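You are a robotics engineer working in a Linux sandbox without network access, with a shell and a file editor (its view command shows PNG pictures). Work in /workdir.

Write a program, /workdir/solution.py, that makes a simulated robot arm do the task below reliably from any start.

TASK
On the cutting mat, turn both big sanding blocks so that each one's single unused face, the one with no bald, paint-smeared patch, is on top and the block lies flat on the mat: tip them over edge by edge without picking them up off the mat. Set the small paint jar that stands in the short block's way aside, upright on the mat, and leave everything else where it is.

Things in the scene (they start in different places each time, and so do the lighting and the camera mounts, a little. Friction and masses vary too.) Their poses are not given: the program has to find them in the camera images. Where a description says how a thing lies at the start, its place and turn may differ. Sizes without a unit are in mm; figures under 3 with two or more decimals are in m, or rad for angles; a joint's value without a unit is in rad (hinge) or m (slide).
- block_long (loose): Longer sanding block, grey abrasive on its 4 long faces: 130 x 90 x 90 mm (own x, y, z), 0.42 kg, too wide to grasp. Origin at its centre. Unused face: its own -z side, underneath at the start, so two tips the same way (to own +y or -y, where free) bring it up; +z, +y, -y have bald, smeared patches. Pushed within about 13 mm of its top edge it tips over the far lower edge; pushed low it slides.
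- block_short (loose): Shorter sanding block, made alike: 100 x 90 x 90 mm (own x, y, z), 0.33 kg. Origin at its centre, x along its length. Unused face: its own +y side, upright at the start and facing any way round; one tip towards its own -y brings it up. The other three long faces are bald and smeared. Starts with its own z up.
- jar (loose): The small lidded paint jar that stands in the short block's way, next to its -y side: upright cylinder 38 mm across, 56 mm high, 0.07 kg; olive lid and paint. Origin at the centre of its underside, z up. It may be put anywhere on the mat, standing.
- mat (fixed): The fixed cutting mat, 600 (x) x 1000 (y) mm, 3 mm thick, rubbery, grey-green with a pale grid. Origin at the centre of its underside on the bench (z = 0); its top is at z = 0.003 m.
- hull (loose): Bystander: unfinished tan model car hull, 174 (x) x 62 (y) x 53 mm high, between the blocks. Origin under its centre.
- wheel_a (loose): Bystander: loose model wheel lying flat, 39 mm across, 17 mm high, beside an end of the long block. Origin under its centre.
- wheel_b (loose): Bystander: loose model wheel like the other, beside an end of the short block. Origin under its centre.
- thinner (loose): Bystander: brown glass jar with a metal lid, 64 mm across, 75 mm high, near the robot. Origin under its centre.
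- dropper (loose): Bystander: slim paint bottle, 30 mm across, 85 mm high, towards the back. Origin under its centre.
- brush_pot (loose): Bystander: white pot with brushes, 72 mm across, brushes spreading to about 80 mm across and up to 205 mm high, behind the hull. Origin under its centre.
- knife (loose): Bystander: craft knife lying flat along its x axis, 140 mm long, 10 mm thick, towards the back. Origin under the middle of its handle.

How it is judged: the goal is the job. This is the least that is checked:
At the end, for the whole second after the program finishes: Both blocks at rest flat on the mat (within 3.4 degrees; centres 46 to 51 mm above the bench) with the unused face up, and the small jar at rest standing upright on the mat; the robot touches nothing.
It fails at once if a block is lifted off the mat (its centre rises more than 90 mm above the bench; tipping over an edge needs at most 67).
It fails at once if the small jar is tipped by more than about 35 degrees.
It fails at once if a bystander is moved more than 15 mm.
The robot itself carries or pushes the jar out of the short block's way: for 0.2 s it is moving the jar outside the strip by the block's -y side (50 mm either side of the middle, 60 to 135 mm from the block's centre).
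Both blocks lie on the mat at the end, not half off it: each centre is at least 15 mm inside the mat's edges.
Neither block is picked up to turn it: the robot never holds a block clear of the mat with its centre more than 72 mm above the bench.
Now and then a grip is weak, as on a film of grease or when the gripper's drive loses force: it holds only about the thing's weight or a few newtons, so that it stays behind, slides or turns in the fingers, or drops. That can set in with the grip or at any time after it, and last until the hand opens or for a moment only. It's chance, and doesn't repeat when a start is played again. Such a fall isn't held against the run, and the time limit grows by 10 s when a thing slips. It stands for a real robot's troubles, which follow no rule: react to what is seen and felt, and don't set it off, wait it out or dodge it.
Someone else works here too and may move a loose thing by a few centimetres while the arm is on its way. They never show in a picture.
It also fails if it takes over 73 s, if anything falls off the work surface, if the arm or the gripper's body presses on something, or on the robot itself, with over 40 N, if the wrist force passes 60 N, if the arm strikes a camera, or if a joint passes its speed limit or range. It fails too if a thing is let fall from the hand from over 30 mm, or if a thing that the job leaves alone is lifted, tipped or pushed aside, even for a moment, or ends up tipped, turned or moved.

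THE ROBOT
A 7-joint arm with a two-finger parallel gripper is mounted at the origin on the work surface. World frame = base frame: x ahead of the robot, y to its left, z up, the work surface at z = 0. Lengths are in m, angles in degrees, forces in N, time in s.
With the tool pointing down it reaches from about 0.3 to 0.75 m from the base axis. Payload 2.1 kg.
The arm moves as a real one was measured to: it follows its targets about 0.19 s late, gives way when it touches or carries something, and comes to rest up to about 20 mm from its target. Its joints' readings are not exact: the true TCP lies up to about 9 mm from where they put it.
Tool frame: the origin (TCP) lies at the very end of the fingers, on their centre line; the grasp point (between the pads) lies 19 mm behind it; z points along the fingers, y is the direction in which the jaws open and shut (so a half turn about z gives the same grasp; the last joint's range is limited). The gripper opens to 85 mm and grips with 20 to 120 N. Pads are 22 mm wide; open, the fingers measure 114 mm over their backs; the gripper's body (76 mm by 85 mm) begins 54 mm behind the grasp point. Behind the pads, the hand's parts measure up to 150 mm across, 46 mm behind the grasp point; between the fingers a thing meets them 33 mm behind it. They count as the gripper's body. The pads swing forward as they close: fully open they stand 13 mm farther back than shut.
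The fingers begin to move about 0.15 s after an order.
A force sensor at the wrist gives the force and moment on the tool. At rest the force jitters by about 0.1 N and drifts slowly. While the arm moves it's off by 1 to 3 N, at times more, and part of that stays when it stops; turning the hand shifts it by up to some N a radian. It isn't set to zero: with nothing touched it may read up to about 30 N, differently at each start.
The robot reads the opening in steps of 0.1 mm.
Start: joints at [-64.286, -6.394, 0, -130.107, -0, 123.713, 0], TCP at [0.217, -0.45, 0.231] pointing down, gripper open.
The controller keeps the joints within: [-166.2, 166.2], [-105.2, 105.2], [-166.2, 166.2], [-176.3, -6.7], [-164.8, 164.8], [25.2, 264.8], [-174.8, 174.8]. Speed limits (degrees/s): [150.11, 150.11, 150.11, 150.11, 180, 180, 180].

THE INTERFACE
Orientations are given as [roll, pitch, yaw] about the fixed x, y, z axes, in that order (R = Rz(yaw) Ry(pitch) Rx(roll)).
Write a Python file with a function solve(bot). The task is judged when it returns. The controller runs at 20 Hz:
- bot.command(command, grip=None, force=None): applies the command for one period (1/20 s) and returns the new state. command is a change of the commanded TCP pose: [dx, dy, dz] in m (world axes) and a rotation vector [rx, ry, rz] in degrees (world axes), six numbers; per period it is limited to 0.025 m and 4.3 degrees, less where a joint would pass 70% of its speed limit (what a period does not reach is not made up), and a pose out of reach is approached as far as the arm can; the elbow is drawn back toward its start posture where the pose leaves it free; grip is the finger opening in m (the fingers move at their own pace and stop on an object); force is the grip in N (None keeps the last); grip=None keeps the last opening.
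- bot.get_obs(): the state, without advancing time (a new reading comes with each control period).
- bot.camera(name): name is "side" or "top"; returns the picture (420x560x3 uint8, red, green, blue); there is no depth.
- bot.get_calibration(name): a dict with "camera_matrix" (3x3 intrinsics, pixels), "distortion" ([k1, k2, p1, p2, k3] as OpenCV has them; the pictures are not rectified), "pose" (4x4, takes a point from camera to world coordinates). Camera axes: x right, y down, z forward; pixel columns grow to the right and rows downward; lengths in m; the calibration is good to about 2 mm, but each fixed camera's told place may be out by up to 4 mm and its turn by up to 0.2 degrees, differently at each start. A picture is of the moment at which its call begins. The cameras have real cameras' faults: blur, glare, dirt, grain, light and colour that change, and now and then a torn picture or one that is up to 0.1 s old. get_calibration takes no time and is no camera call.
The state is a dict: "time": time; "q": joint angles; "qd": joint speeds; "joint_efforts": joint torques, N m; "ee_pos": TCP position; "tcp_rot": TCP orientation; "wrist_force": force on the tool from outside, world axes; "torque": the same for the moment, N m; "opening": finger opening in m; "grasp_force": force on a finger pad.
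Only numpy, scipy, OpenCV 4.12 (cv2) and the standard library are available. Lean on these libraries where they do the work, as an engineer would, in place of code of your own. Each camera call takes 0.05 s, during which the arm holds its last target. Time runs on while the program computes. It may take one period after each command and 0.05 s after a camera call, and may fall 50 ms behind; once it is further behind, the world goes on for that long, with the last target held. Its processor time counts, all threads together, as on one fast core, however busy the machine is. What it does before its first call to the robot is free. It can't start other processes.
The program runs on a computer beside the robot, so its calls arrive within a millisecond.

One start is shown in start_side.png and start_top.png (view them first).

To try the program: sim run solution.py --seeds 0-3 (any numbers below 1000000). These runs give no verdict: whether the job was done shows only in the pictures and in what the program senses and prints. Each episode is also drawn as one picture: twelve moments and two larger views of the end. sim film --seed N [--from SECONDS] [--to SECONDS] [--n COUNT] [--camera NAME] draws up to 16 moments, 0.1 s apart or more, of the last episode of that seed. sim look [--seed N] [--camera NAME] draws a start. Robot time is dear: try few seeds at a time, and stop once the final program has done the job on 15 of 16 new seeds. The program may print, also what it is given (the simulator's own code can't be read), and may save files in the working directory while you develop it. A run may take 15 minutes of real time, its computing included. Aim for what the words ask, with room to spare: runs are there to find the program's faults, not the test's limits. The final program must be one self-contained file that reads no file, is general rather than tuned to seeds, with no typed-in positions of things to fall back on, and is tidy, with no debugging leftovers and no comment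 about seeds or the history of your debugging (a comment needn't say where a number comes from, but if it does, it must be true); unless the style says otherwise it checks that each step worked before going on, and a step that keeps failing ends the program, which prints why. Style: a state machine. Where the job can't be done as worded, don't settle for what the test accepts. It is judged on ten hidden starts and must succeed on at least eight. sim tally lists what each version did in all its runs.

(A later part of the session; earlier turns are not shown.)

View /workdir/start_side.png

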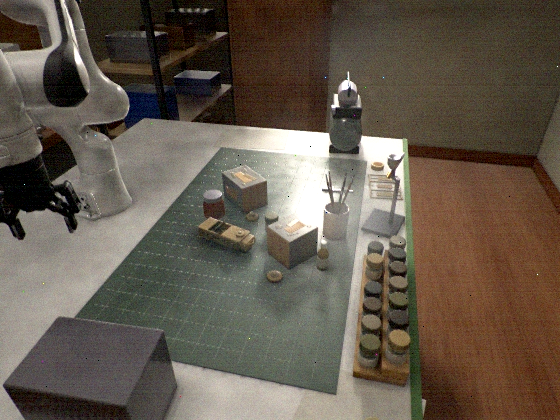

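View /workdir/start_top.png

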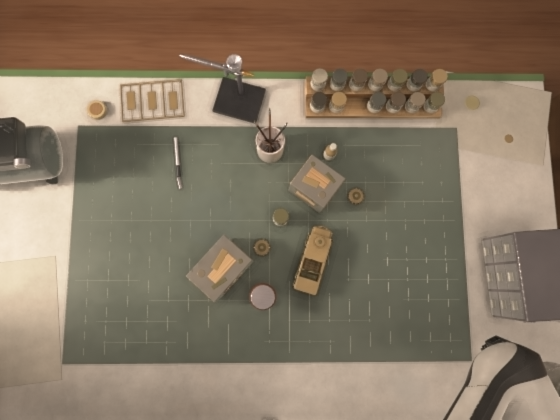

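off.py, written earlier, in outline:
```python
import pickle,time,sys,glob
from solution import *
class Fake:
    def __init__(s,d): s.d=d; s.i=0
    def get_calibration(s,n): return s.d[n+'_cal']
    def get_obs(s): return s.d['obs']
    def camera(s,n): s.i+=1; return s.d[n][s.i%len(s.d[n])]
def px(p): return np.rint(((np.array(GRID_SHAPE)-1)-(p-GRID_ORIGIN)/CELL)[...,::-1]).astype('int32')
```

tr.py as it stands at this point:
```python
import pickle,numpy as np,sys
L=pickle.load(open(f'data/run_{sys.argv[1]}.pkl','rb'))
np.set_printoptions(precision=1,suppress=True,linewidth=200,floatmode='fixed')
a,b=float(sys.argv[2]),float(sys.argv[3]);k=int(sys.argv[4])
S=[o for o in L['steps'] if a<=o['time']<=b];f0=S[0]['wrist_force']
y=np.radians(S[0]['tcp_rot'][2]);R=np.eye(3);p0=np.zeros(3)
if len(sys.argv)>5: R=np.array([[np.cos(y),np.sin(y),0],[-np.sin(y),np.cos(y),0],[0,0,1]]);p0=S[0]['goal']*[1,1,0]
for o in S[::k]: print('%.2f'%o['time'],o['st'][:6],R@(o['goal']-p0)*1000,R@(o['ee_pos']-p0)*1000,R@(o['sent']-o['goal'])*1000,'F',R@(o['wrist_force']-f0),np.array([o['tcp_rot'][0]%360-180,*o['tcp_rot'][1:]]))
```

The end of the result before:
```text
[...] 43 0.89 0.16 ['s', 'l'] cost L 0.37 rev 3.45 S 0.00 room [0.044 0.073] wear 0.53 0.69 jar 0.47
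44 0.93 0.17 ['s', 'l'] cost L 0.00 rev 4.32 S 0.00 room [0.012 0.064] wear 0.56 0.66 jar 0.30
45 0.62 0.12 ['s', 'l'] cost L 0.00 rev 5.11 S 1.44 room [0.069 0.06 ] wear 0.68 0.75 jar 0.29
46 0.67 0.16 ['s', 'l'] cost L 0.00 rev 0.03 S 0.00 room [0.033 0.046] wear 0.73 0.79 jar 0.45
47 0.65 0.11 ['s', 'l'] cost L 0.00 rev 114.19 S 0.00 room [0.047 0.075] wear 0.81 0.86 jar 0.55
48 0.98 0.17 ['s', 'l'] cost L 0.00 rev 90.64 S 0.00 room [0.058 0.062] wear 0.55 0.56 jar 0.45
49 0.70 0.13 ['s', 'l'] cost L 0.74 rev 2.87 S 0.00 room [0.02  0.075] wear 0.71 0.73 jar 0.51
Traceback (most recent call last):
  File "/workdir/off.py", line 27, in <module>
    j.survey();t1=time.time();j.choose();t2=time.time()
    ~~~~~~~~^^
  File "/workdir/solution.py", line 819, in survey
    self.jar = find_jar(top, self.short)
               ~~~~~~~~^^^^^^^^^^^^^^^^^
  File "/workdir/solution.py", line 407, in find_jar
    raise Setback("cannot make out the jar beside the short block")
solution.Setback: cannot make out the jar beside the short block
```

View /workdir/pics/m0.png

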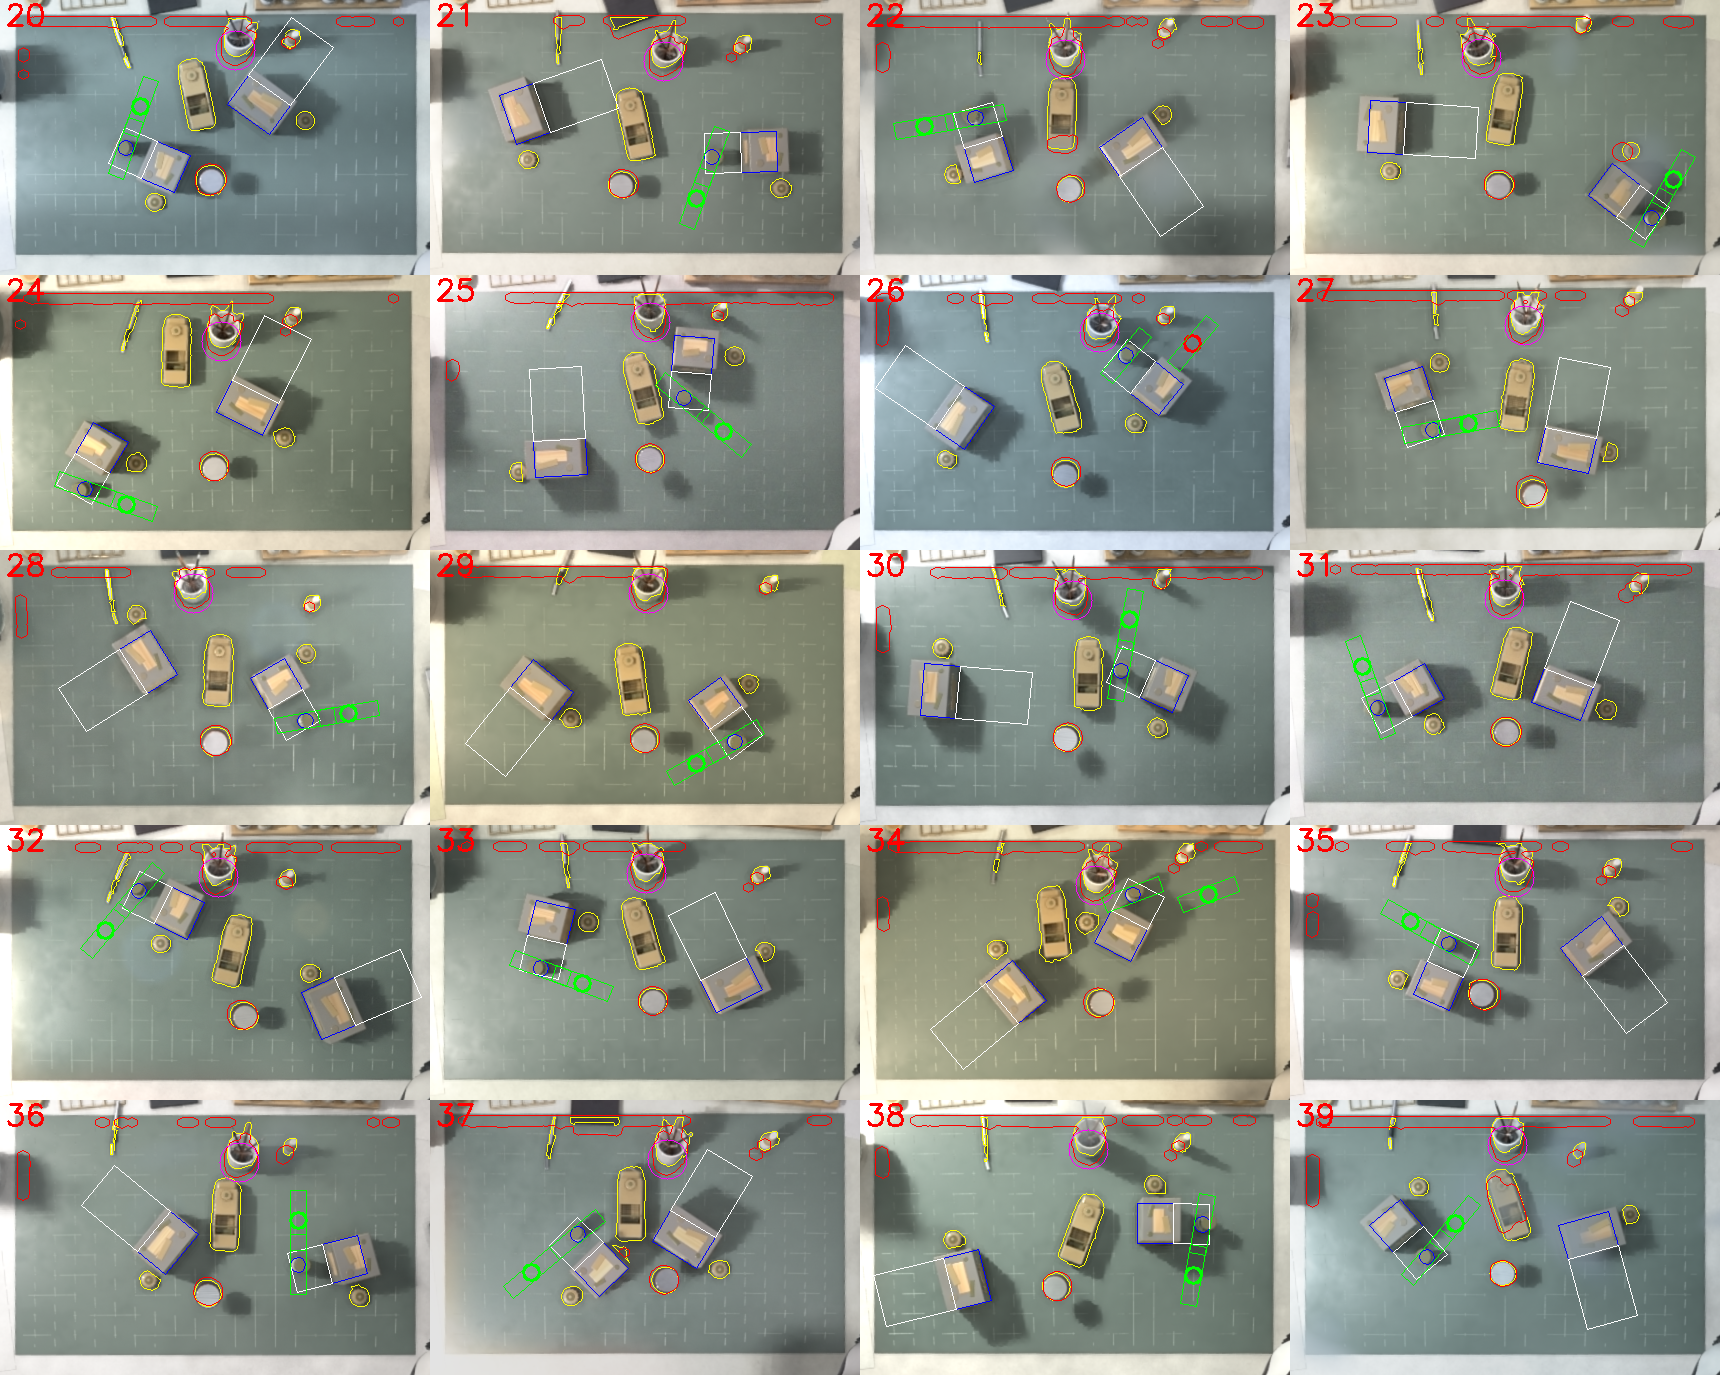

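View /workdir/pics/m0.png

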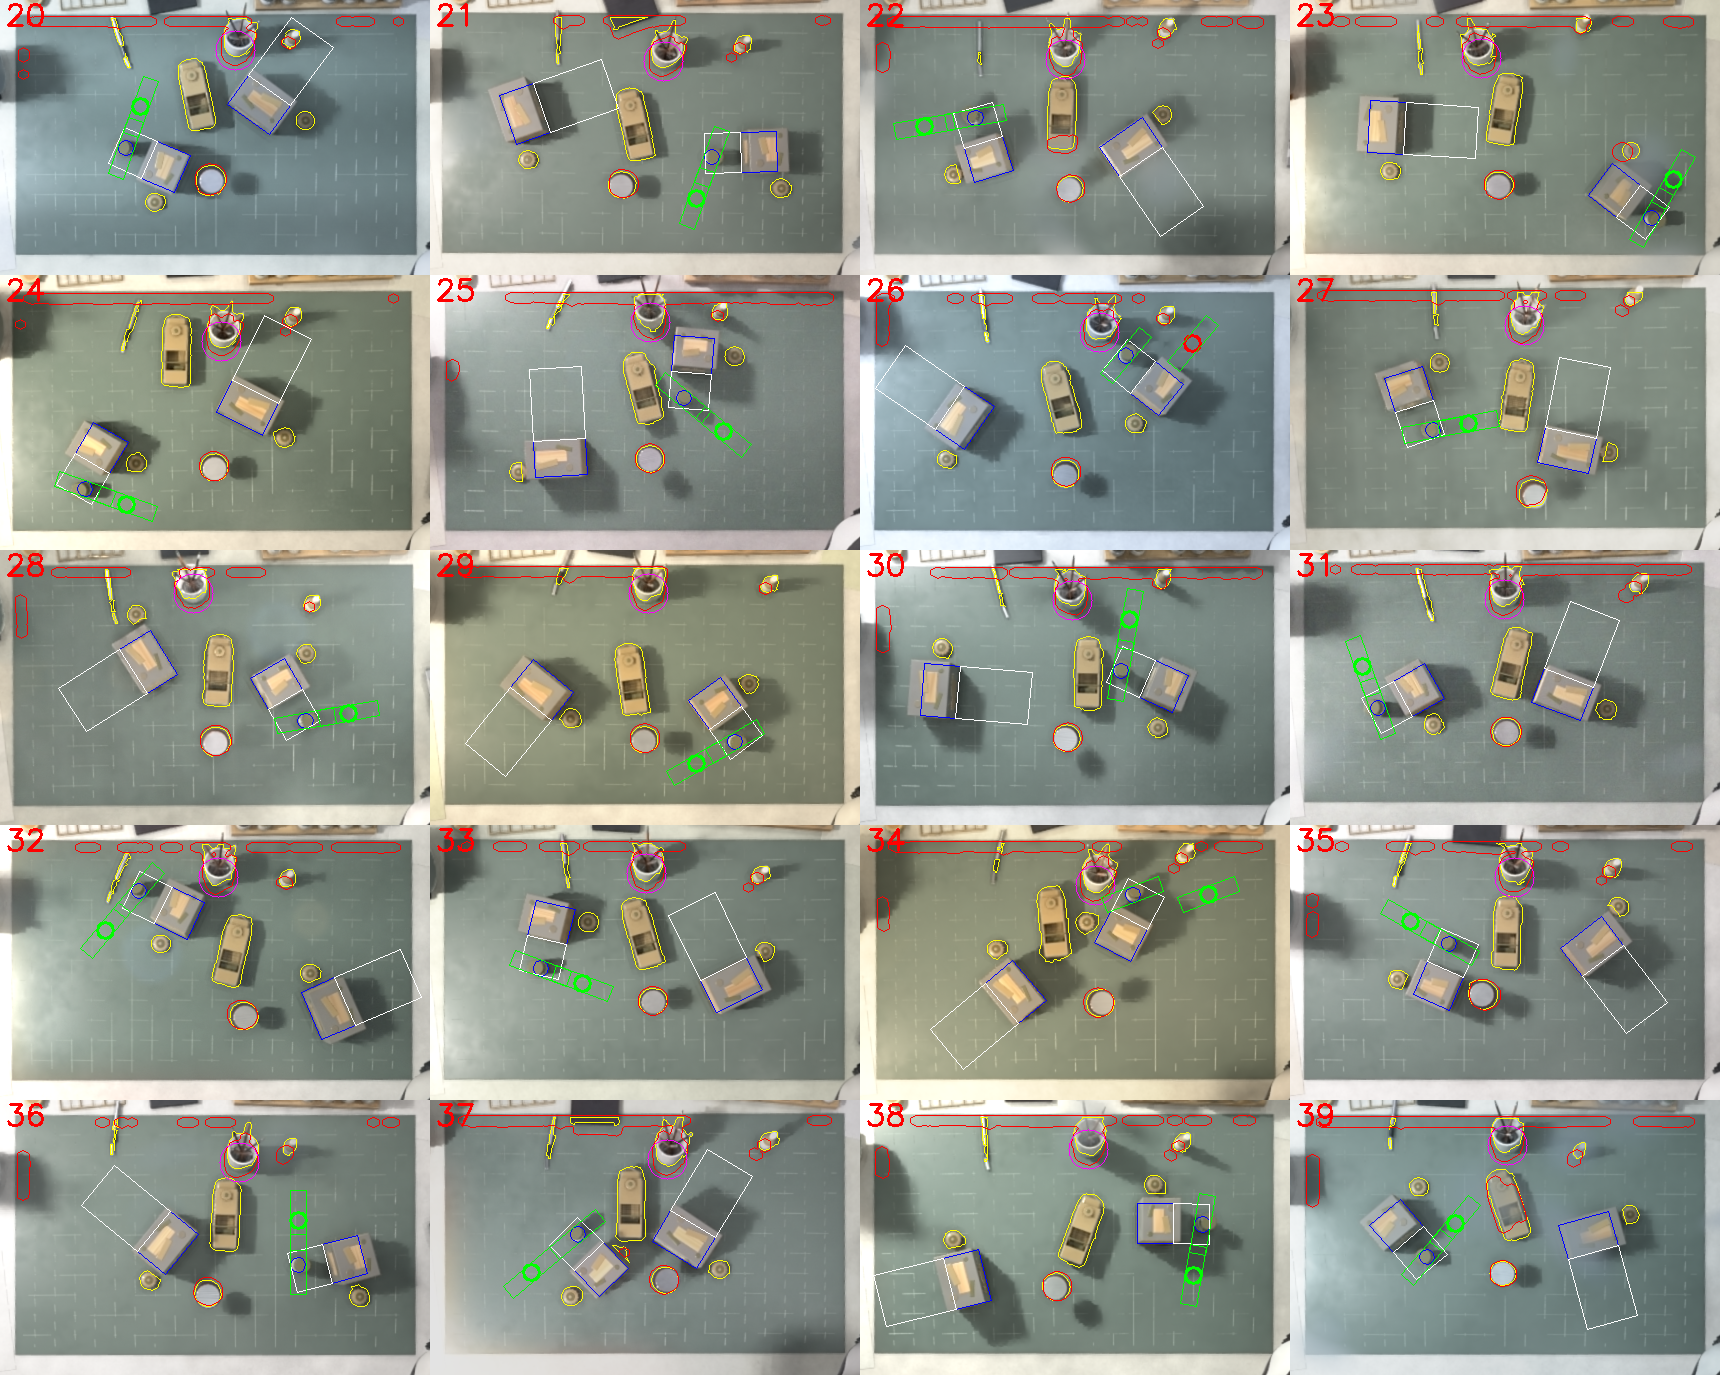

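```bash
cd /workdir; cat > ins.py <<'E'
from off import *
rows=[]
for s in (50,37,45,44,22):
    d=pickle.load(open(f'data/s{s}.pkl','rb'));j=Job(Fake(d));top,side=j.take_views(5,4);mat=find_mat(top);L,S=find_blocks(top,mat)
    print(s,L.pose,S.pose,[fit_jar(top,Prism.cylinder(JAR_RADIUS,JAR_HEIGHT),S.xy+k*.105*S.ahead,.055) for k in(1,-1)])
    im=np.mean(d['top'],0).astype('uint8')[...,::-1].copy()
    for t in(L,S):cv2.polylines(im,[np.rint(top.camera.project(t.shape.vertices(t.pose))[:4]).astype('int32')],True,(0,0,255))
    rows.append(np.hstack([x[110:370,60:480] for x in(im,np.clip(cv2.merge([top.grey*255,top.red*150,top.yellow*255]),0,255).astype('uint8'))]+[np.mean(d['side'],0).astype('uint8')[130:390,30:450,::-1]]))
cv2.imwrite('pics/m0.png',cv2.resize(np.vstack(rows),None,fx=1.4,fy=1.4))
for h in(.07,.08,.09,.1,.11):
  sc=[]
  for s in range(0,12):
    d=pickle.load(open(f'data/s{s}.pkl','rb'));j=Job(Fake(d));j.survey();P=Prism.cylinder(.036,h)
    sc.append(fit(lambda p,g:sum(v.outline_match(P,p,g)[0] for v in j.views),at(j.bystanders.pot,0),.03,0)[1])
  print(h,np.round(sc,2),np.mean(sc))
E
python3 ins.py; python3 tr.py 1 13 22.2 2 r
```

View /workdir/pics/m0.png

```text
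50 [ 0.4725  0.1925 -0.635 ] [ 0.4675 -0.2125  0.217 ] [(array([ 0.4359934 , -0.06106249,  0.        ]), 0.001665273099206388), (array([ 0.4790066 , -0.32003751,  0.        ]), 0.13510875403881073)]
37 [ 0.4868 -0.0982  1.03  ] [ 0.4118  0.1075 -0.793 ] [(array([0.50020847, 0.16687966, 0.        ]), 0.4468608796596527), (array([ 0.38629153, -0.01937966,  0.        ]), 0.0023344194050878286)]
45 [0.385 0.32  1.514] [ 0.4107 -0.1357  0.685 ] [(array([ 0.33856933, -0.009386  ,  0.        ]), 0.001605806639418006), (array([ 0.48893067, -0.221314  ,  0.        ]), 0.2751903235912323)]
44 [ 0.5757  0.17   -1.475 ] [ 0.4643 -0.2239 -0.395 ] [(array([ 0.53650486, -0.14518536,  0.        ]), 0.0007348080398514867), (array([ 0.42889514, -0.32581464,  0.        ]), 0.3029766082763672)]
22 [ 0.4682 -0.1411 -0.972 ] [ 0.4375  0.2143 -1.273 ] [(array([0.54217847, 0.2476085 , 0.        ]), 0.4328739643096924), (array([0.34212153, 0.1770915 , 0.        ]), 0.000104117912997026)]
0.07 [0.81 0.91 0.91 1.01 1.03 0.92 0.88 0.85 0.87 0.75 0.82 0.7 ] 0.8710691531499227
0.08 [0.93 1.   0.94 1.12 1.05 0.95 1.03 0.94 1.02 0.88 0.98 0.79] 0.9684613049030304
0.09 [1.06 1.08 1.01 1.15 1.22 0.94 1.1  1.03 1.15 0.91 0.97 0.84] 1.0378174036741257
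0.1 [1.03 0.99 1.1  1.16 1.08 0.93 1.06 1.   1.08 0.88 0.88 0.8 ] 0.9988785336414973
0.11 [0.93 0.91 1.04 1.03 0.91 0.77 0.99 0.92 0.98 0.83 0.76 0.68] 0.8952848662932714
13.29 FEEL_T [  0.0   0.0 135.0] [ -4.3   1.0 135.6] [ 1.3 11.5  2.3] F [0.0 0.0 0.0] [  0.5   0.1 -91.7]
13.39 FEEL_T [  0.0   7.0 135.0] [ -3.5   2.3 136.1] [ 3.1 16.7  2.6] F [-0.8 -0.4 -0.4] [  0.5   0.0 -91.7]
13.49 FEEL_T [ -0.2  23.1 135.0] [ -0.3   7.4 138.0] [-1.1 27.2  0.4] F [ 0.6 -2.3 -0.1] [  0.5  -0.2 -91.5]
13.59 FEEL_T [ -1.7  47.8 135.0] [  1.6  22.1 140.2] [-10.1  35.3  -2.5] F [ 1.7 -2.1 -0.2] [  0.5  -0.6 -90.2]
13.69 FEEL_T [ -5.3  78.2 135.0] [ -2.6  47.3 140.8] [-9.3 33.4 -3.4] F [ 1.0 -0.5 -0.5] [  0.3  -1.0 -87.7]
13.79 FEEL_T [-11.3 109.6 135.0] [-10.8  78.6 139.6] [-5.0 28.9 -2.4] F [0.0 0.6 0.1] [  0.1  -1.2 -84.5]
13.89 FEEL_T [-19.3 140.6 135.0] [-18.0 109.6 138.0] [-5.2 28.6 -1.4] F [ 0.5  0.6 -0.4] [ -0.1  -1.1 -81.1]
13.99 FEEL_T [-29.3 171.1 135.0] [-23.3 139.1 137.1] [-10.4  30.1  -1.3] F [ 0.2  0.7 -0.2] [ -0.3  -0.9 -77.1]
14.09 FEEL_T [-41.2 200.8 135.0] [-30.8 168.9 136.8] [-14.6  30.2  -1.9] F [0.5 0.4 0.2] [ -0.3  -0.7 -72.9]
14.19 FEEL_T [-54.9 229.8 135.0] [-43.9 199.9 136.5] [-13.6  27.9  -2.1] F [1.1 1.6 1.7] [ -0.1  -0.4 -68.5]
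14.29 FEEL_T [-70.0 257.6 135.0] [-60.6 230.0 135.9] [-9.3 24.2 -1.8] F [-0.7  0.6  0.7] [  0.2  -0.0 -64.0]
14.39 FEEL_T [-84.0 280.7 133.7] [-76.5 257.3 135.4] [ -0.3  12.5 -11.1] F [-0.6  0.8  1.0] [  0.5   0.3 -59.5]
14.49 FEEL_T [-89.8 289.9 124.1] [-87.4 279.4 132.4] [ 11.0  -7.7 -25.9] F [-2.4  2.2  1.1] [  0.7   0.2 -55.1]
14.59 FEEL_T [-90.2 290.4 113.1] [-91.1 285.6 119.8] [ 2.7  4.2 -2.4] F [-1.3  1.2 -0.3] [  0.5   0.7 -51.4]
14.69 FEEL_T [-90.2 290.4 109.0] [-90.8 283.9 106.2] [ 2.7 11.2  4.1] F [-0.1 -0.4 -2.2] [  0.0   1.6 -48.9]
14.79 FEEL_T [-90.2 290.4 109.0] [-89.4 289.9 103.8] [2.0 3.9 1.3] F [ 0.2  0.9 -1.0] [  0.2   1.4 -47.6]
14.89 FEEL_T [-90.2 290.4 109.0] [-88.5 295.2 106.7] [ 0.3 -3.6 -2.4] F [0.1 1.2 1.0] [  0.4   1.0 -47.0]
14.99 FEEL_T [-90.2 290.4 109.0] [-88.9 294.7 106.3] [ 1.5 -0.1 -1.0] F [0.0 0.5 0.2] [  0.4   1.0 -46.8]
15.09 FEEL_T [-90.2 290.4 109.0] [-89.5 293.5 105.2] [2.1 1.8 2.0] F [-0.1  0.0 -0.5] [  0.3   1.2 -46.7]
15.19 FEEL_T [-90.2 290.4 109.0] [-89.6 293.6 105.2] [1.7 0.2 1.6] F [-0.0  0.1 -0.3] [  0.3   1.2 -46.7]
15.29 FEEL_T [-90.2 290.4 109.0] [-89.5 293.5 105.1] [ 1.4 -0.2  2.3] F [-0.1  0.2 -0.2] [  0.2   1.1 -46.7]
15.39 FEEL_T [-90.2 290.4 109.0] [-89.3 293.4 105.1] [ 1.0 -0.6  3.0] F [-0.0  0.3 -0.1] [  0.1   1.1 -46.7]
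15.49 FEEL_T [-90.2 290.4 109.0] [-89.1 293.4 105.2] [ 0.7 -1.0  3.5] F [-0.0  0.3 -0.2] [  0.0   1.0 -46.7]
15.59 FEEL_T [-90.2 290.4 109.0] [-89.0 293.6 105.9] [ 0.5 -1.7  3.4] F [-0.1  0.1 -0.4] [ -0.0   1.0 -46.6]
15.69 FEEL_T [-90.2 290.4 109.0] [-88.8 293.8 106.6] [ 0.2 -2.5  3.2] F [-0.2  0.3 -0.3] [ -0.1   0.9 -46.6]
15.79 FEEL_T [-90.2 290.4 106.2] [-88.5 293.6 106.9] [-0.2 -3.0  0.7] F [-0.3  0.3  0.3] [ -0.2   0.8 -46.6]
15.89 FEEL_T [-90.2 290.4 103.4] [-88.7 292.7 104.9] [-0.4 -2.7 -0.1] F [-0.2  0.1 -0.5] [ -0.2   0.7 -46.6]
15.99 FEEL_T [-90.2 290.4 100.6] [-89.0 291.5 102.5] [-0.0 -1.3  0.7] F [ 0.0  0.2 -0.2] [ -0.3   0.7 -46.6]
16.09 FEEL_T [-90.2 290.4  97.8] [-89.2 290.7 100.7] [-0.1 -1.1 -0.0] F [ 0.1  0.0 -0.2] [ -0.3   0.6 -46.6]
16.19 FEEL_T [-90.2 290.4  95.0] [-89.2 290.3  99.3] [-0.4 -1.2 -1.5] F [-0.1  0.2 -0.0] [ -0.4   0.5 -46.5]
16.29 FEEL_T [-90.2 290.4  92.2] [-89.3 289.7  97.4] [-0.6 -0.7 -2.3] F [-0.4  0.3  0.2] [ -0.4   0.3 -46.5]
16.39 FEEL_T [-90.2 290.4  89.4] [-89.4 289.0  94.6] [-0.5  0.2 -2.4] F [-0.3  0.2 -0.0] [ -0.4   0.2 -46.5]
16.49 FEEL_T [-90.2 290.4  86.6] [-89.4 288.8  92.2] [-0.6  0.4 -2.2] F [-2.2 -3.7  7.5] [ -0.4   0.2 -46.6]
16.59 GET_BE [-89.4 288.8  94.4] [-89.3 289.0  92.3] [-0.3 -1.5  9.1] F [-0.9 -0.7  3.7] [ -0.4   0.1 -46.7]
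16.69 GET_BE [-89.4 288.8  99.7] [-88.5 289.4  94.0] [-0.8 -1.6 14.3] F [-0.2  0.2 -0.4] [ -0.4  -0.1 -46.8]
16.79 GET_BE [-89.4 288.8 104.9] [-86.8 290.5  98.4] [-3.0 -2.5  8.9] F [-0.0  0.2 -0.4] [ -0.3  -0.4 -46.8]
16.89 GET_BE [-89.4 288.8 107.2] [-85.8 292.4 104.2] [-4.4 -4.8  6.0] F [0.0 0.5 0.2] [ -0.1  -0.9 -46.9]
16.99 GET_BE [-88.1 290.1 107.2] [-86.4 293.4 107.8] [7.8 1.2 4.7] F [-0.1  0.3  0.7] [  0.1  -1.2 -47.0]
17.09 GET_BE [-83.2 295.0 107.2] [-86.0 292.9 108.2] [12.2  5.9  4.7] F [-0.8  0.4 -0.3] [  0.1  -1.2 -47.2]
17.19 GET_BE [-74.2 304.1 107.2] [-80.5 292.5 109.2] [10.4 11.4  4.5] F [-1.5 -0.8 -1.3] [ -0.1  -1.3 -47.6]
17.29 GET_BE [-64.1 314.3 107.2] [-71.5 298.0 112.7] [ 8.2 14.3  0.2] F [ 0.3 -0.4 -0.2] [ -0.3  -1.3 -48.2]
17.39 GET_BE [-54.3 324.2 107.2] [-63.2 309.1 115.2] [ 8.5 10.7 -3.4] F [ 0.5  0.1 -0.1] [ -0.3  -1.3 -48.6]
17.49 GET_BE [-46.9 331.6 107.2] [-55.5 320.6 113.2] [ 4.4  2.0 -1.8] F [0.0 1.1 0.4] [ -0.3  -1.3 -48.9]
17.59 GET_BE [-43.9 334.6 107.2] [-48.1 328.0 107.9] [1.7 0.9 3.7] F [-0.1  1.0 -0.4] [ -0.3  -1.2 -49.0]
17.69 GET_BE [-43.9 334.6 107.2] [-43.6 330.8 104.0] [0.2 3.4 7.6] F [ 0.0  0.6 -1.1] [ -0.4  -0.9 -49.1]
17.79 GET_BE [-43.9 334.6 107.2] [-42.3 332.4 105.1] [-1.4  1.9  5.3] F [-0.6  0.4 -0.7] [ -0.4  -0.7 -49.1]
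17.89 GET_BE [-43.9 334.6 107.2] [-41.6 334.5 109.1] [-1.1  0.3 -0.3] F [-0.5  0.7  0.8] [ -0.3  -0.7 -49.0]
17.99 GET_BE [-43.9 334.6 107.2] [-41.6 335.2 109.9] [-1.5 -0.2 -0.8] F [-0.3  0.4  0.3] [ -0.2  -0.7 -48.9]
18.29 GET_BE [-43.9 334.6 106.6] [-42.5 334.1 105.8] [-1.0  1.2 -5.4] F [-0.1  0.4 -0.2] [ -0.3  -0.4 -48.7]
18.39 GET_BE [-43.9 334.6 104.3] [-42.6 334.0 105.3] [-1.1  1.6 -5.6] F [-0.2  0.4 -0.2] [ -0.3  -0.3 -48.7]
18.49 GET_BE [-43.9 334.6 100.1] [-42.8 333.8 103.9] [-1.1  1.8 -6.3] F [-0.3 -0.0  0.7] [ -0.3  -0.2 -48.6]
18.59 GET_BE [-43.9 334.6  95.4] [-43.5 332.6  99.8] [-0.5  3.3 -5.8] F [-0.5  0.2 -0.0] [ -0.4   0.1 -48.6]
18.69 GET_BE [-43.9 334.6  90.6] [-44.3 331.0  94.1] [ 0.4  5.3 -4.2] F [-0.0  0.3 -0.1] [ -0.6   0.5 -48.5]
18.79 GET_BE [-43.9 334.6  86.0] [-44.6 330.7  89.2] [ 0.5  5.9 -3.1] F [-0.4 -0.0 -0.1] [ -0.6   0.9 -48.5]
18.89 GET_BE [-43.9 334.6  82.6] [-44.5 331.3  85.3] [ 0.1  5.2 -1.2] F [0.0 0.1 0.1] [ -0.7   1.0 -48.4]
18.99 GET_BE [-43.9 334.6  81.2] [-44.3 331.9  82.3] [ 0.1  5.1 -0.6] F [-0.2  0.3 -0.3] [ -0.6   1.1 -48.4]
19.09 GET_BE [-43.9 334.6  81.2] [-44.3 332.4  80.6] [ 0.3  5.5 -0.1] F [ 0.1  0.3 -0.5] [ -0.6   1.0 -48.3]
19.19 GET_BE [-43.9 334.6  81.2] [-44.2 332.9  80.5] [0.2 5.5 0.3] F [-0.1  0.2  0.0] [ -0.5   0.9 -48.3]
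19.29 GET_BE [-43.9 334.6  81.2] [-44.0 333.6  80.7] [ 0.0  5.1 -0.2] F [-0.2  0.5 -0.3] [ -0.4   0.8 -48.2]
19.39 TIP [-45.7 332.9  81.2] [-43.9 334.1  80.8] [-5.5 -0.8 -0.2] F [ 0.1  0.8 -0.1] [ -0.4   0.7 -48.2]
19.49 TIP [-47.5 331.2  81.2] [-44.6 334.6  79.3] [-7.2 -3.5  1.0] F [ 0.0  0.4 -0.0] [ -0.2   0.5 -48.2]
19.59 TIP [-49.3 329.4  81.2] [-46.0 333.9  76.8] [-7.1 -3.8  4.3] F [ 0.2  0.3 -0.4] [ -0.2   0.4 -48.1]
19.69 TIP [-51.1 327.7  81.2] [-48.0 332.1  75.7] [-6.8 -3.7  5.9] F [ 0.1 -0.1 -0.3] [ -0.2   0.4 -48.1]
19.79 TIP [-52.9 326.0  81.2] [-49.8 330.5  77.3] [-6.7 -3.8  4.3] F [ 0.6  1.2 -0.8] [ -0.1   0.4 -48.0]
19.89 TIP [-54.7 324.3  81.2] [-51.0 329.6  79.3] [-8.0 -5.5  2.2] F [ 0.3  1.3 -0.4] [ -0.0   0.2 -47.9]
19.99 TIP [-56.1 323.4  82.0] [-52.2 328.5  80.1] [-6.6 -1.8 11.1] F [1.2 1.7 0.2] [  0.1  -0.1 -47.9]
20.09 TIP [-58.0 322.6  84.7] [-53.7 327.0  80.8] [-12.0  -8.3  13.4] F [ 0.6  0.6 -1.3] [  0.1  -0.2 -47.8]
20.19 TIP [-61.5 319.6  89.3] [-55.9 325.3  83.9] [-11.4  -9.3  12.1] F [ 0.7  0.7 -0.8] [  0.1  -0.2 -47.7]
20.29 TIP [-65.6 315.7  94.0] [-59.5 322.5  88.8] [-11.6  -9.0  11.2] F [ 0.4  0.9 -1.0] [  0.1  -0.2 -47.5]
20.39 TIP [-69.9 311.6  98.4] [-63.7 319.2  94.4] [-12.0 -10.6   9.9] F [ 0.9  1.1 -0.2] [  0.2  -0.3 -47.4]
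20.49 TIP [-74.3 307.3 102.4] [-68.4 314.8  99.2] [-12.0 -10.7   9.1] F [ 0.5  1.4 -0.2] [  0.2  -0.2 -47.2]
20.59 TIP [-79.0 302.9 106.0] [-73.4 309.9 103.7] [-11.8 -10.6   8.3] F [0.8 1.1 0.0] [  0.2  -0.0 -47.0]
20.69 TIP [-83.8 298.3 109.2] [-78.6 305.0 107.6] [-11.8 -10.8   7.6] F [0.3 1.1 0.6] [  0.2   0.1 -46.9]
20.79 TIP [-88.8 293.6 112.0] [-83.6 300.2 110.8] [-11.8 -11.1   7.0] F [-0.2  1.2  0.7] [  0.2   0.2 -46.9]
20.89 TIP [-93.8 288.7 114.3] [-88.6 295.5 113.5] [-12.0 -11.6   6.6] F [0.8 1.0 0.4] [  0.2   0.3 -46.9]
20.99 TIP [-99.0 283.8 116.2] [-93.8 290.6 115.8] [-12.0 -12.0   6.1] F [-0.1  1.3  0.5] [  0.1   0.3 -47.0]
21.09 TIP [-104.2  278.8  117.7] [-99.1 285.2 117.7] [-11.9 -11.9   5.3] F [0.1 1.0 0.6] [  0.1   0.3 -47.1]
21.19 TIP [-109.5  273.8  118.6] [-104.6  279.5  118.9] [-11.7 -11.4   4.8] F [-0.4  0.6  0.3] [  0.1   0.4 -47.2]
21.29 TIP [-114.8  268.7  119.2] [-110.0  273.7  119.4] [-11.5 -11.0   4.6] F [-0.5  0.7  0.2] [  0.0   0.4 -47.3]
21.39 TIP [-120.1  263.6  119.2] [-115.4  268.0  119.2] [-11.3 -10.3   4.8] F [-0.1 -0.0  0.0] [ -0.0   0.5 -47.4]
21.49 TIP [-124.9  259.1  118.9] [-120.7  262.8  118.7] [-9.4 -8.4  1.2] F [-0.2  0.0 -0.4] [ -0.1   0.6 -47.5]
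21.59 TIP [-127.5  256.6  118.6] [-125.4  258.5  118.0] [-5.6 -5.2  1.7] F [-0.3  0.1  0.0] [ -0.1   0.5 -47.6]
21.69 TIP [-128.1  256.0  118.5] [-128.2  255.4  116.8] [-4.0 -3.3  3.2] F [-0.7  0.0  0.1] [ -0.0   0.5 -47.6]
21.79 TIP [-128.1  256.0  118.5] [-128.9  254.0  116.2] [-6.3 -4.4  3.7] F [-0.3  0.3 -0.2] [ -0.1   0.5 -47.7]
21.89 BACK_O [-128.1  256.0  119.9] [-129.0  254.0  116.6] [-5.9 -4.3 15.4] F [-0.1  0.2 -0.1] [ -0.0   0.5 -47.7]
21.99 BACK_O [-128.1  256.0  124.9] [-128.7  254.7  118.4] [-6.1 -4.5 17.4] F [-0.0  0.3 -0.6] [  0.0   0.3 -47.8]
22.09 BACK_O [-128.1  256.0  131.8] [-128.0  256.7  124.3] [-6.6 -6.3  9.9] F [-0.5  0.5 -0.4] [  0.3  -0.2 -47.8]
22.19 BACK_O [-128.1  256.0  135.0] [-127.2  259.0  132.2] [-7.6 -9.1  5.0] F [-0.3  0.5  0.5] [  0.6  -0.9 -47.9]
```

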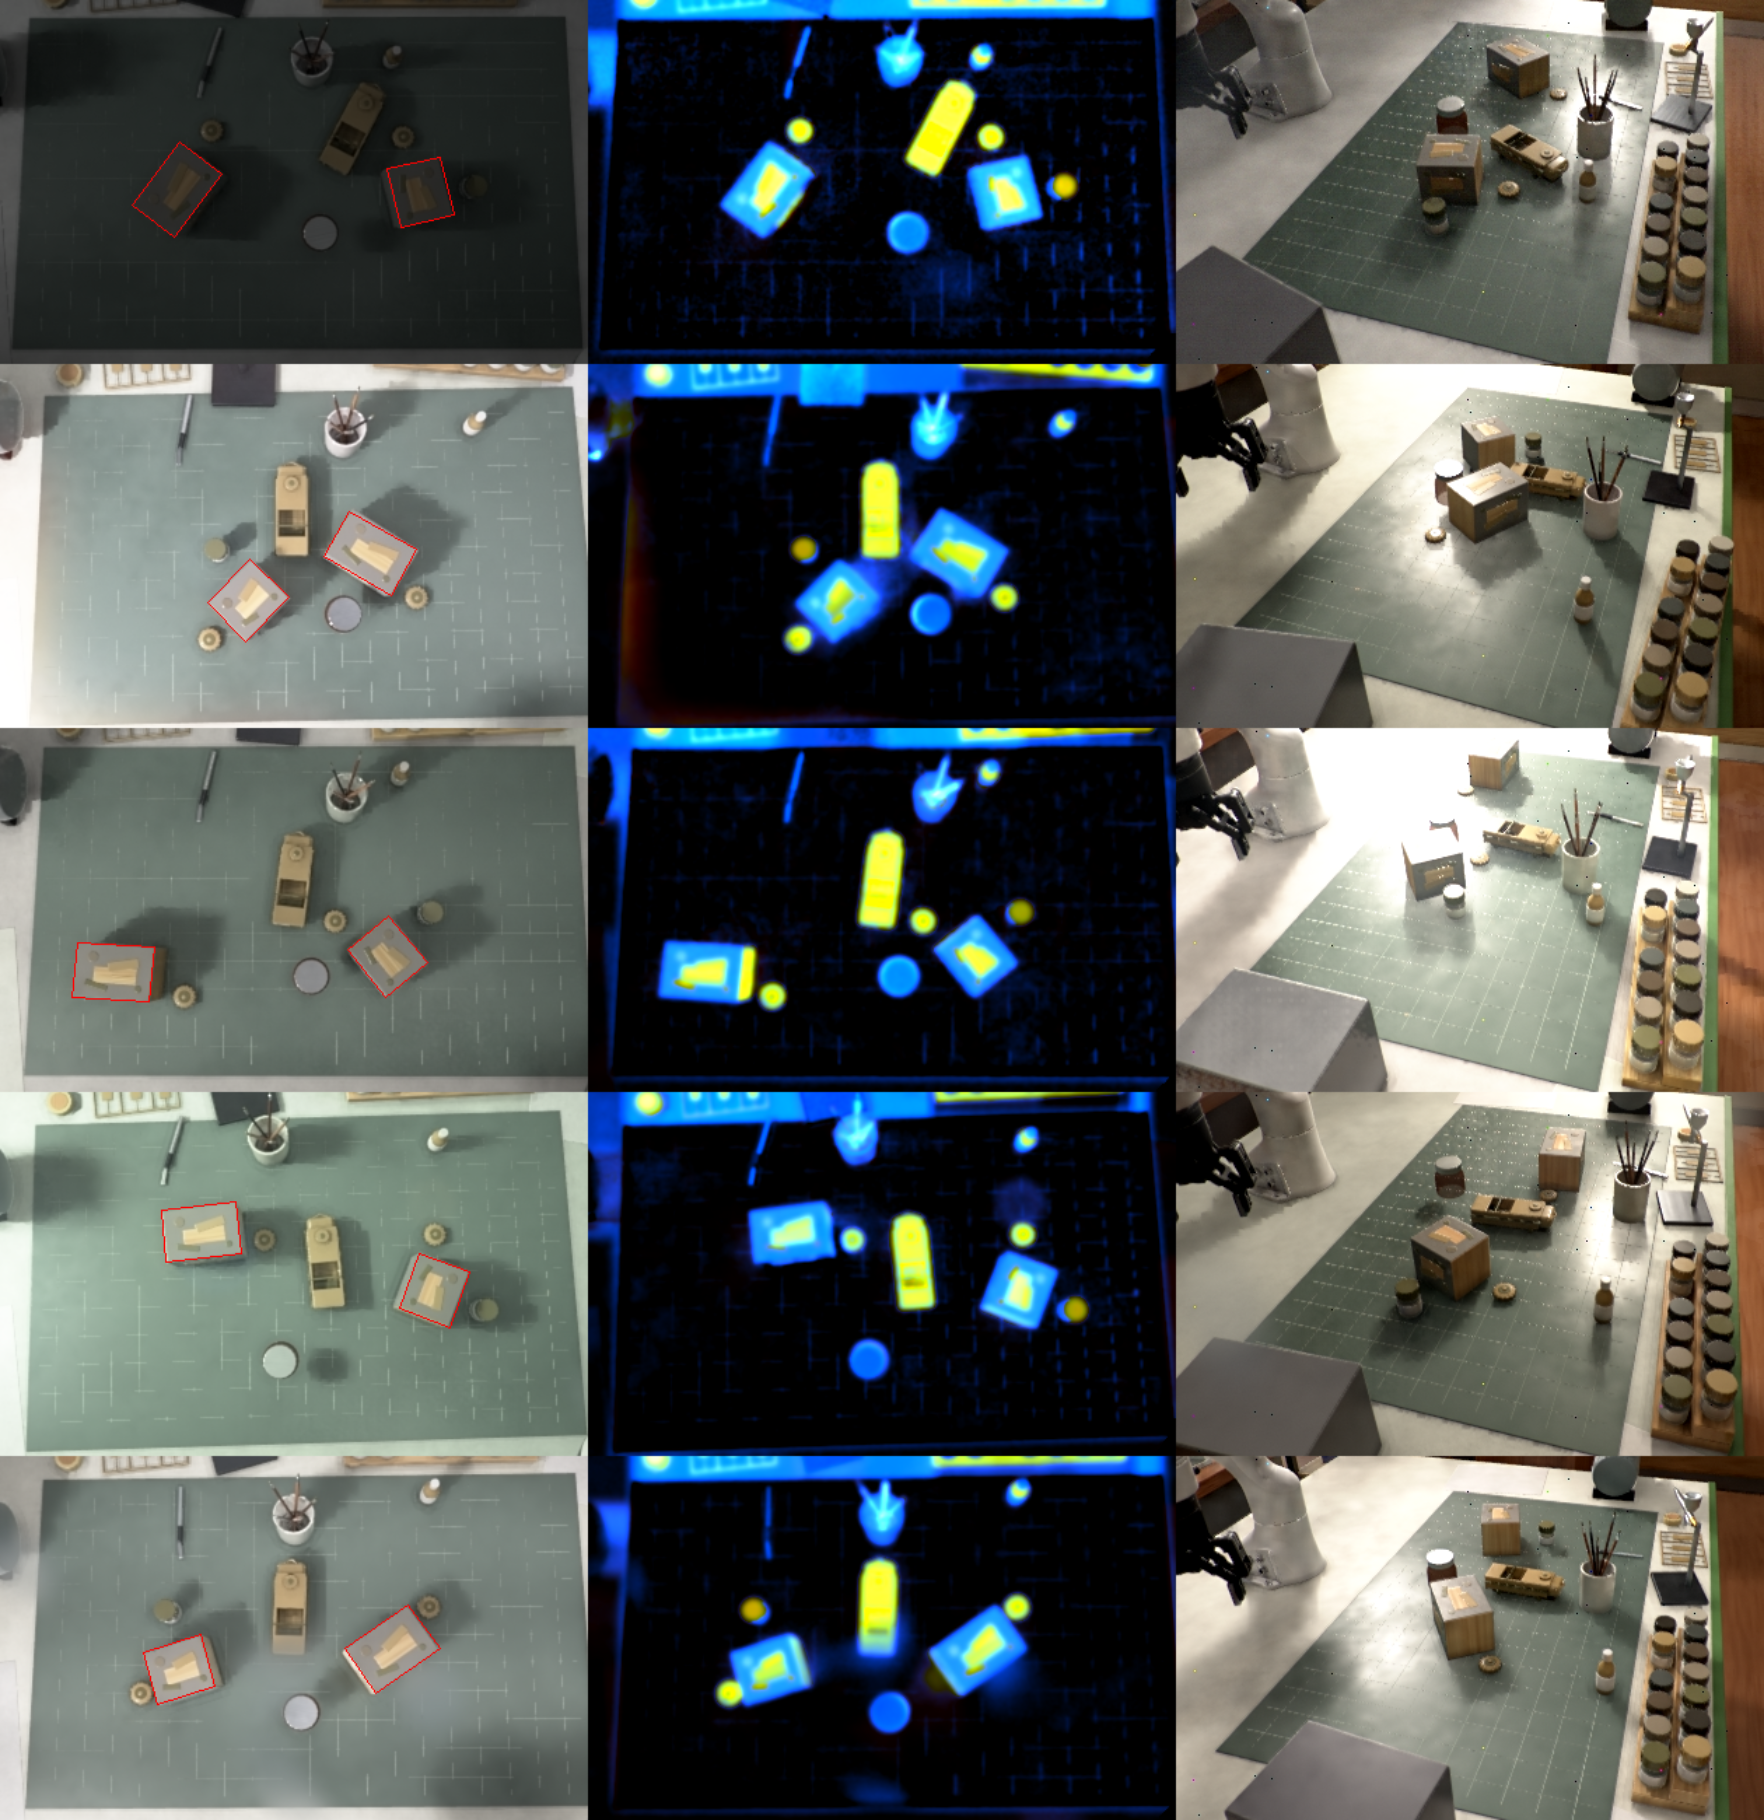

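```bash
cd /workdir; cat > ident2.py <<'E'
import pickle,numpy as np
from scipy.spatial.transform import Rotation as R
np.set_printoptions(precision=3,suppress=True,linewidth=200)
DH=[(0,.333,0),(0,0,-90),(0,.316,90),(.0825,0,90),(-.0825,.384,-90),(0,0,90),(.088,0,90)]
def jac(q,tool):
    T=np.eye(4);P=[];Z=[]
    for (a,d,al),qq in zip(DH,q):
        A=np.eye(4);A[:3,:3]=R.from_euler('XZ',[al,qq],degrees=True).as_matrix();A[:3,3]=[a,0,0]+A[:3,2]*d;T=T@A;P.append(T[:3,3]);Z.append(T[:3,2])
    p=T[:3,3]+tool*T[:3,2];return np.vstack([np.cross(Z,p-np.array(P)).T,np.array(Z).T])
if __name__=='__main__':
  D=[dict(o,sent=o['cmd'],st='') for o in pickle.load(open('data/dyn.pkl','rb')) if o['time']<14.7]
  for name,S in(('dyn',D),('0',pickle.load(open('data/run_0.pkl','rb'))['steps']),('1',pickle.load(open('data/run_1.pkl','rb'))['steps'])):
   for model in('diag','hyb.107','hyb.28'):
    A=[];b=[]
    for i in range(4,len(S)-2):
        o=S[i]
        if S[i+2]['time']-S[i-4]['time']>.31 or o['st'] in('TIP',):continue
        qd=np.radians(S[i+1]['q']-S[i-1]['q'])/.1;qdd=np.radians(S[i+1]['q']-2*o['q']+S[i-1]['q'])/.0025
        J=jac(o['q'],.28)
        if np.abs(qd[[1,3]]).min()<.01 or np.linalg.norm(J[:3]@qd)>.2:continue
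        if model=='diag':K=np.eye(7)*100
        else:
            Jf=jac(o['q'],float(model[3:]));K=Jf.T@np.diag([750,750,750,15,15,15])@Jf+np.diag([40,30,50,25,35,25,10])
        C=J[:3]@np.linalg.inv(K);v=J[:3]@qd;a=J[:3]@qdd
        A.append(np.c_[C*np.tanh(qd/.01),v,a,C[:,[1,3]],C*qd]);b.append(S[i-1]['sent']-o['ee_pos'])
    A=np.vstack(A);b=np.concatenate(b);x=np.linalg.lstsq(A,b,rcond=1e-4)[0]
    print(name,model,len(b),x,'res',np.std((A@x-b).reshape(-1,3),0)*1000)
E
python3 ident2.py
```

```text
dyn diag 294 [ 0.192  0.238  0.148  0.463  1.813  0.929 -0.     0.192  0.012 -2.506 -1.688 -6.994  1.859 -7.89   3.324  0.271  9.432 -0.   ] res [2.518 1.634 2.08 ]
dyn hyb.107 294 [ 1.095  1.858  0.112  1.313  1.181  0.947  6.147  0.131  0.013 -3.042  1.762  0.01   3.09  -1.861  5.505  0.223 -1.643  0.508] res [1.431 1.085 1.508]
dyn hyb.28 294 [ 1.779  1.685  0.885  1.566  6.987  2.405 -0.174  0.104  0.013 -2.932  1.269  3.353  3.682 -2.116 11.293  0.255  1.39   4.758] res [1.423 1.212 1.329]
0 diag 816 [ 0.417  0.545  0.196  0.371  2.383  1.317  0.     0.153  0.012 -1.204 -0.85  -4.167  1.507 -5.564  2.512  0.103  5.611  0.   ] res [3.235 2.318 4.02 ]
0 hyb.107 816 [ 1.396  1.891  0.095  1.18   0.891  0.774  1.495  0.117  0.012 -0.957 -0.028  0.028 -0.413 -0.215  6.332  0.138  1.69   0.181] res [2.046 1.93  3.596]
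0 hyb.28 816 [ 1.981  1.637  1.05   1.352  3.53   2.099 -0.32   0.091  0.013 -0.991 -0.05   0.078 -0.393 -0.047 11.465  0.109  8.569  5.017] res [2.    1.928 3.204]
1 diag 543 [ 0.256  0.79   0.105  0.867  1.746  0.928  0.     0.162  0.013 -0.864 -0.374 -3.649  0.432 -5.017  1.139  0.277  6.82   0.   ] res [3.569 2.19  4.206]
1 hyb.107 543 [ 2.883  1.734  0.619  1.335  0.731  0.734 -0.822  0.097  0.013 -1.121  0.012  0.136  3.631 -0.238  6.566  0.203  1.014 -0.122] res [1.97  1.679 2.642]
1 hyb.28 543 [ 3.131  1.669  2.26   1.453  3.885  1.934 -1.033  0.077  0.013 -1.023  0.034 -0.564  4.455 -0.088 10.067  0.199  2.345  1.404] res [2.14  1.856 2.398]
```

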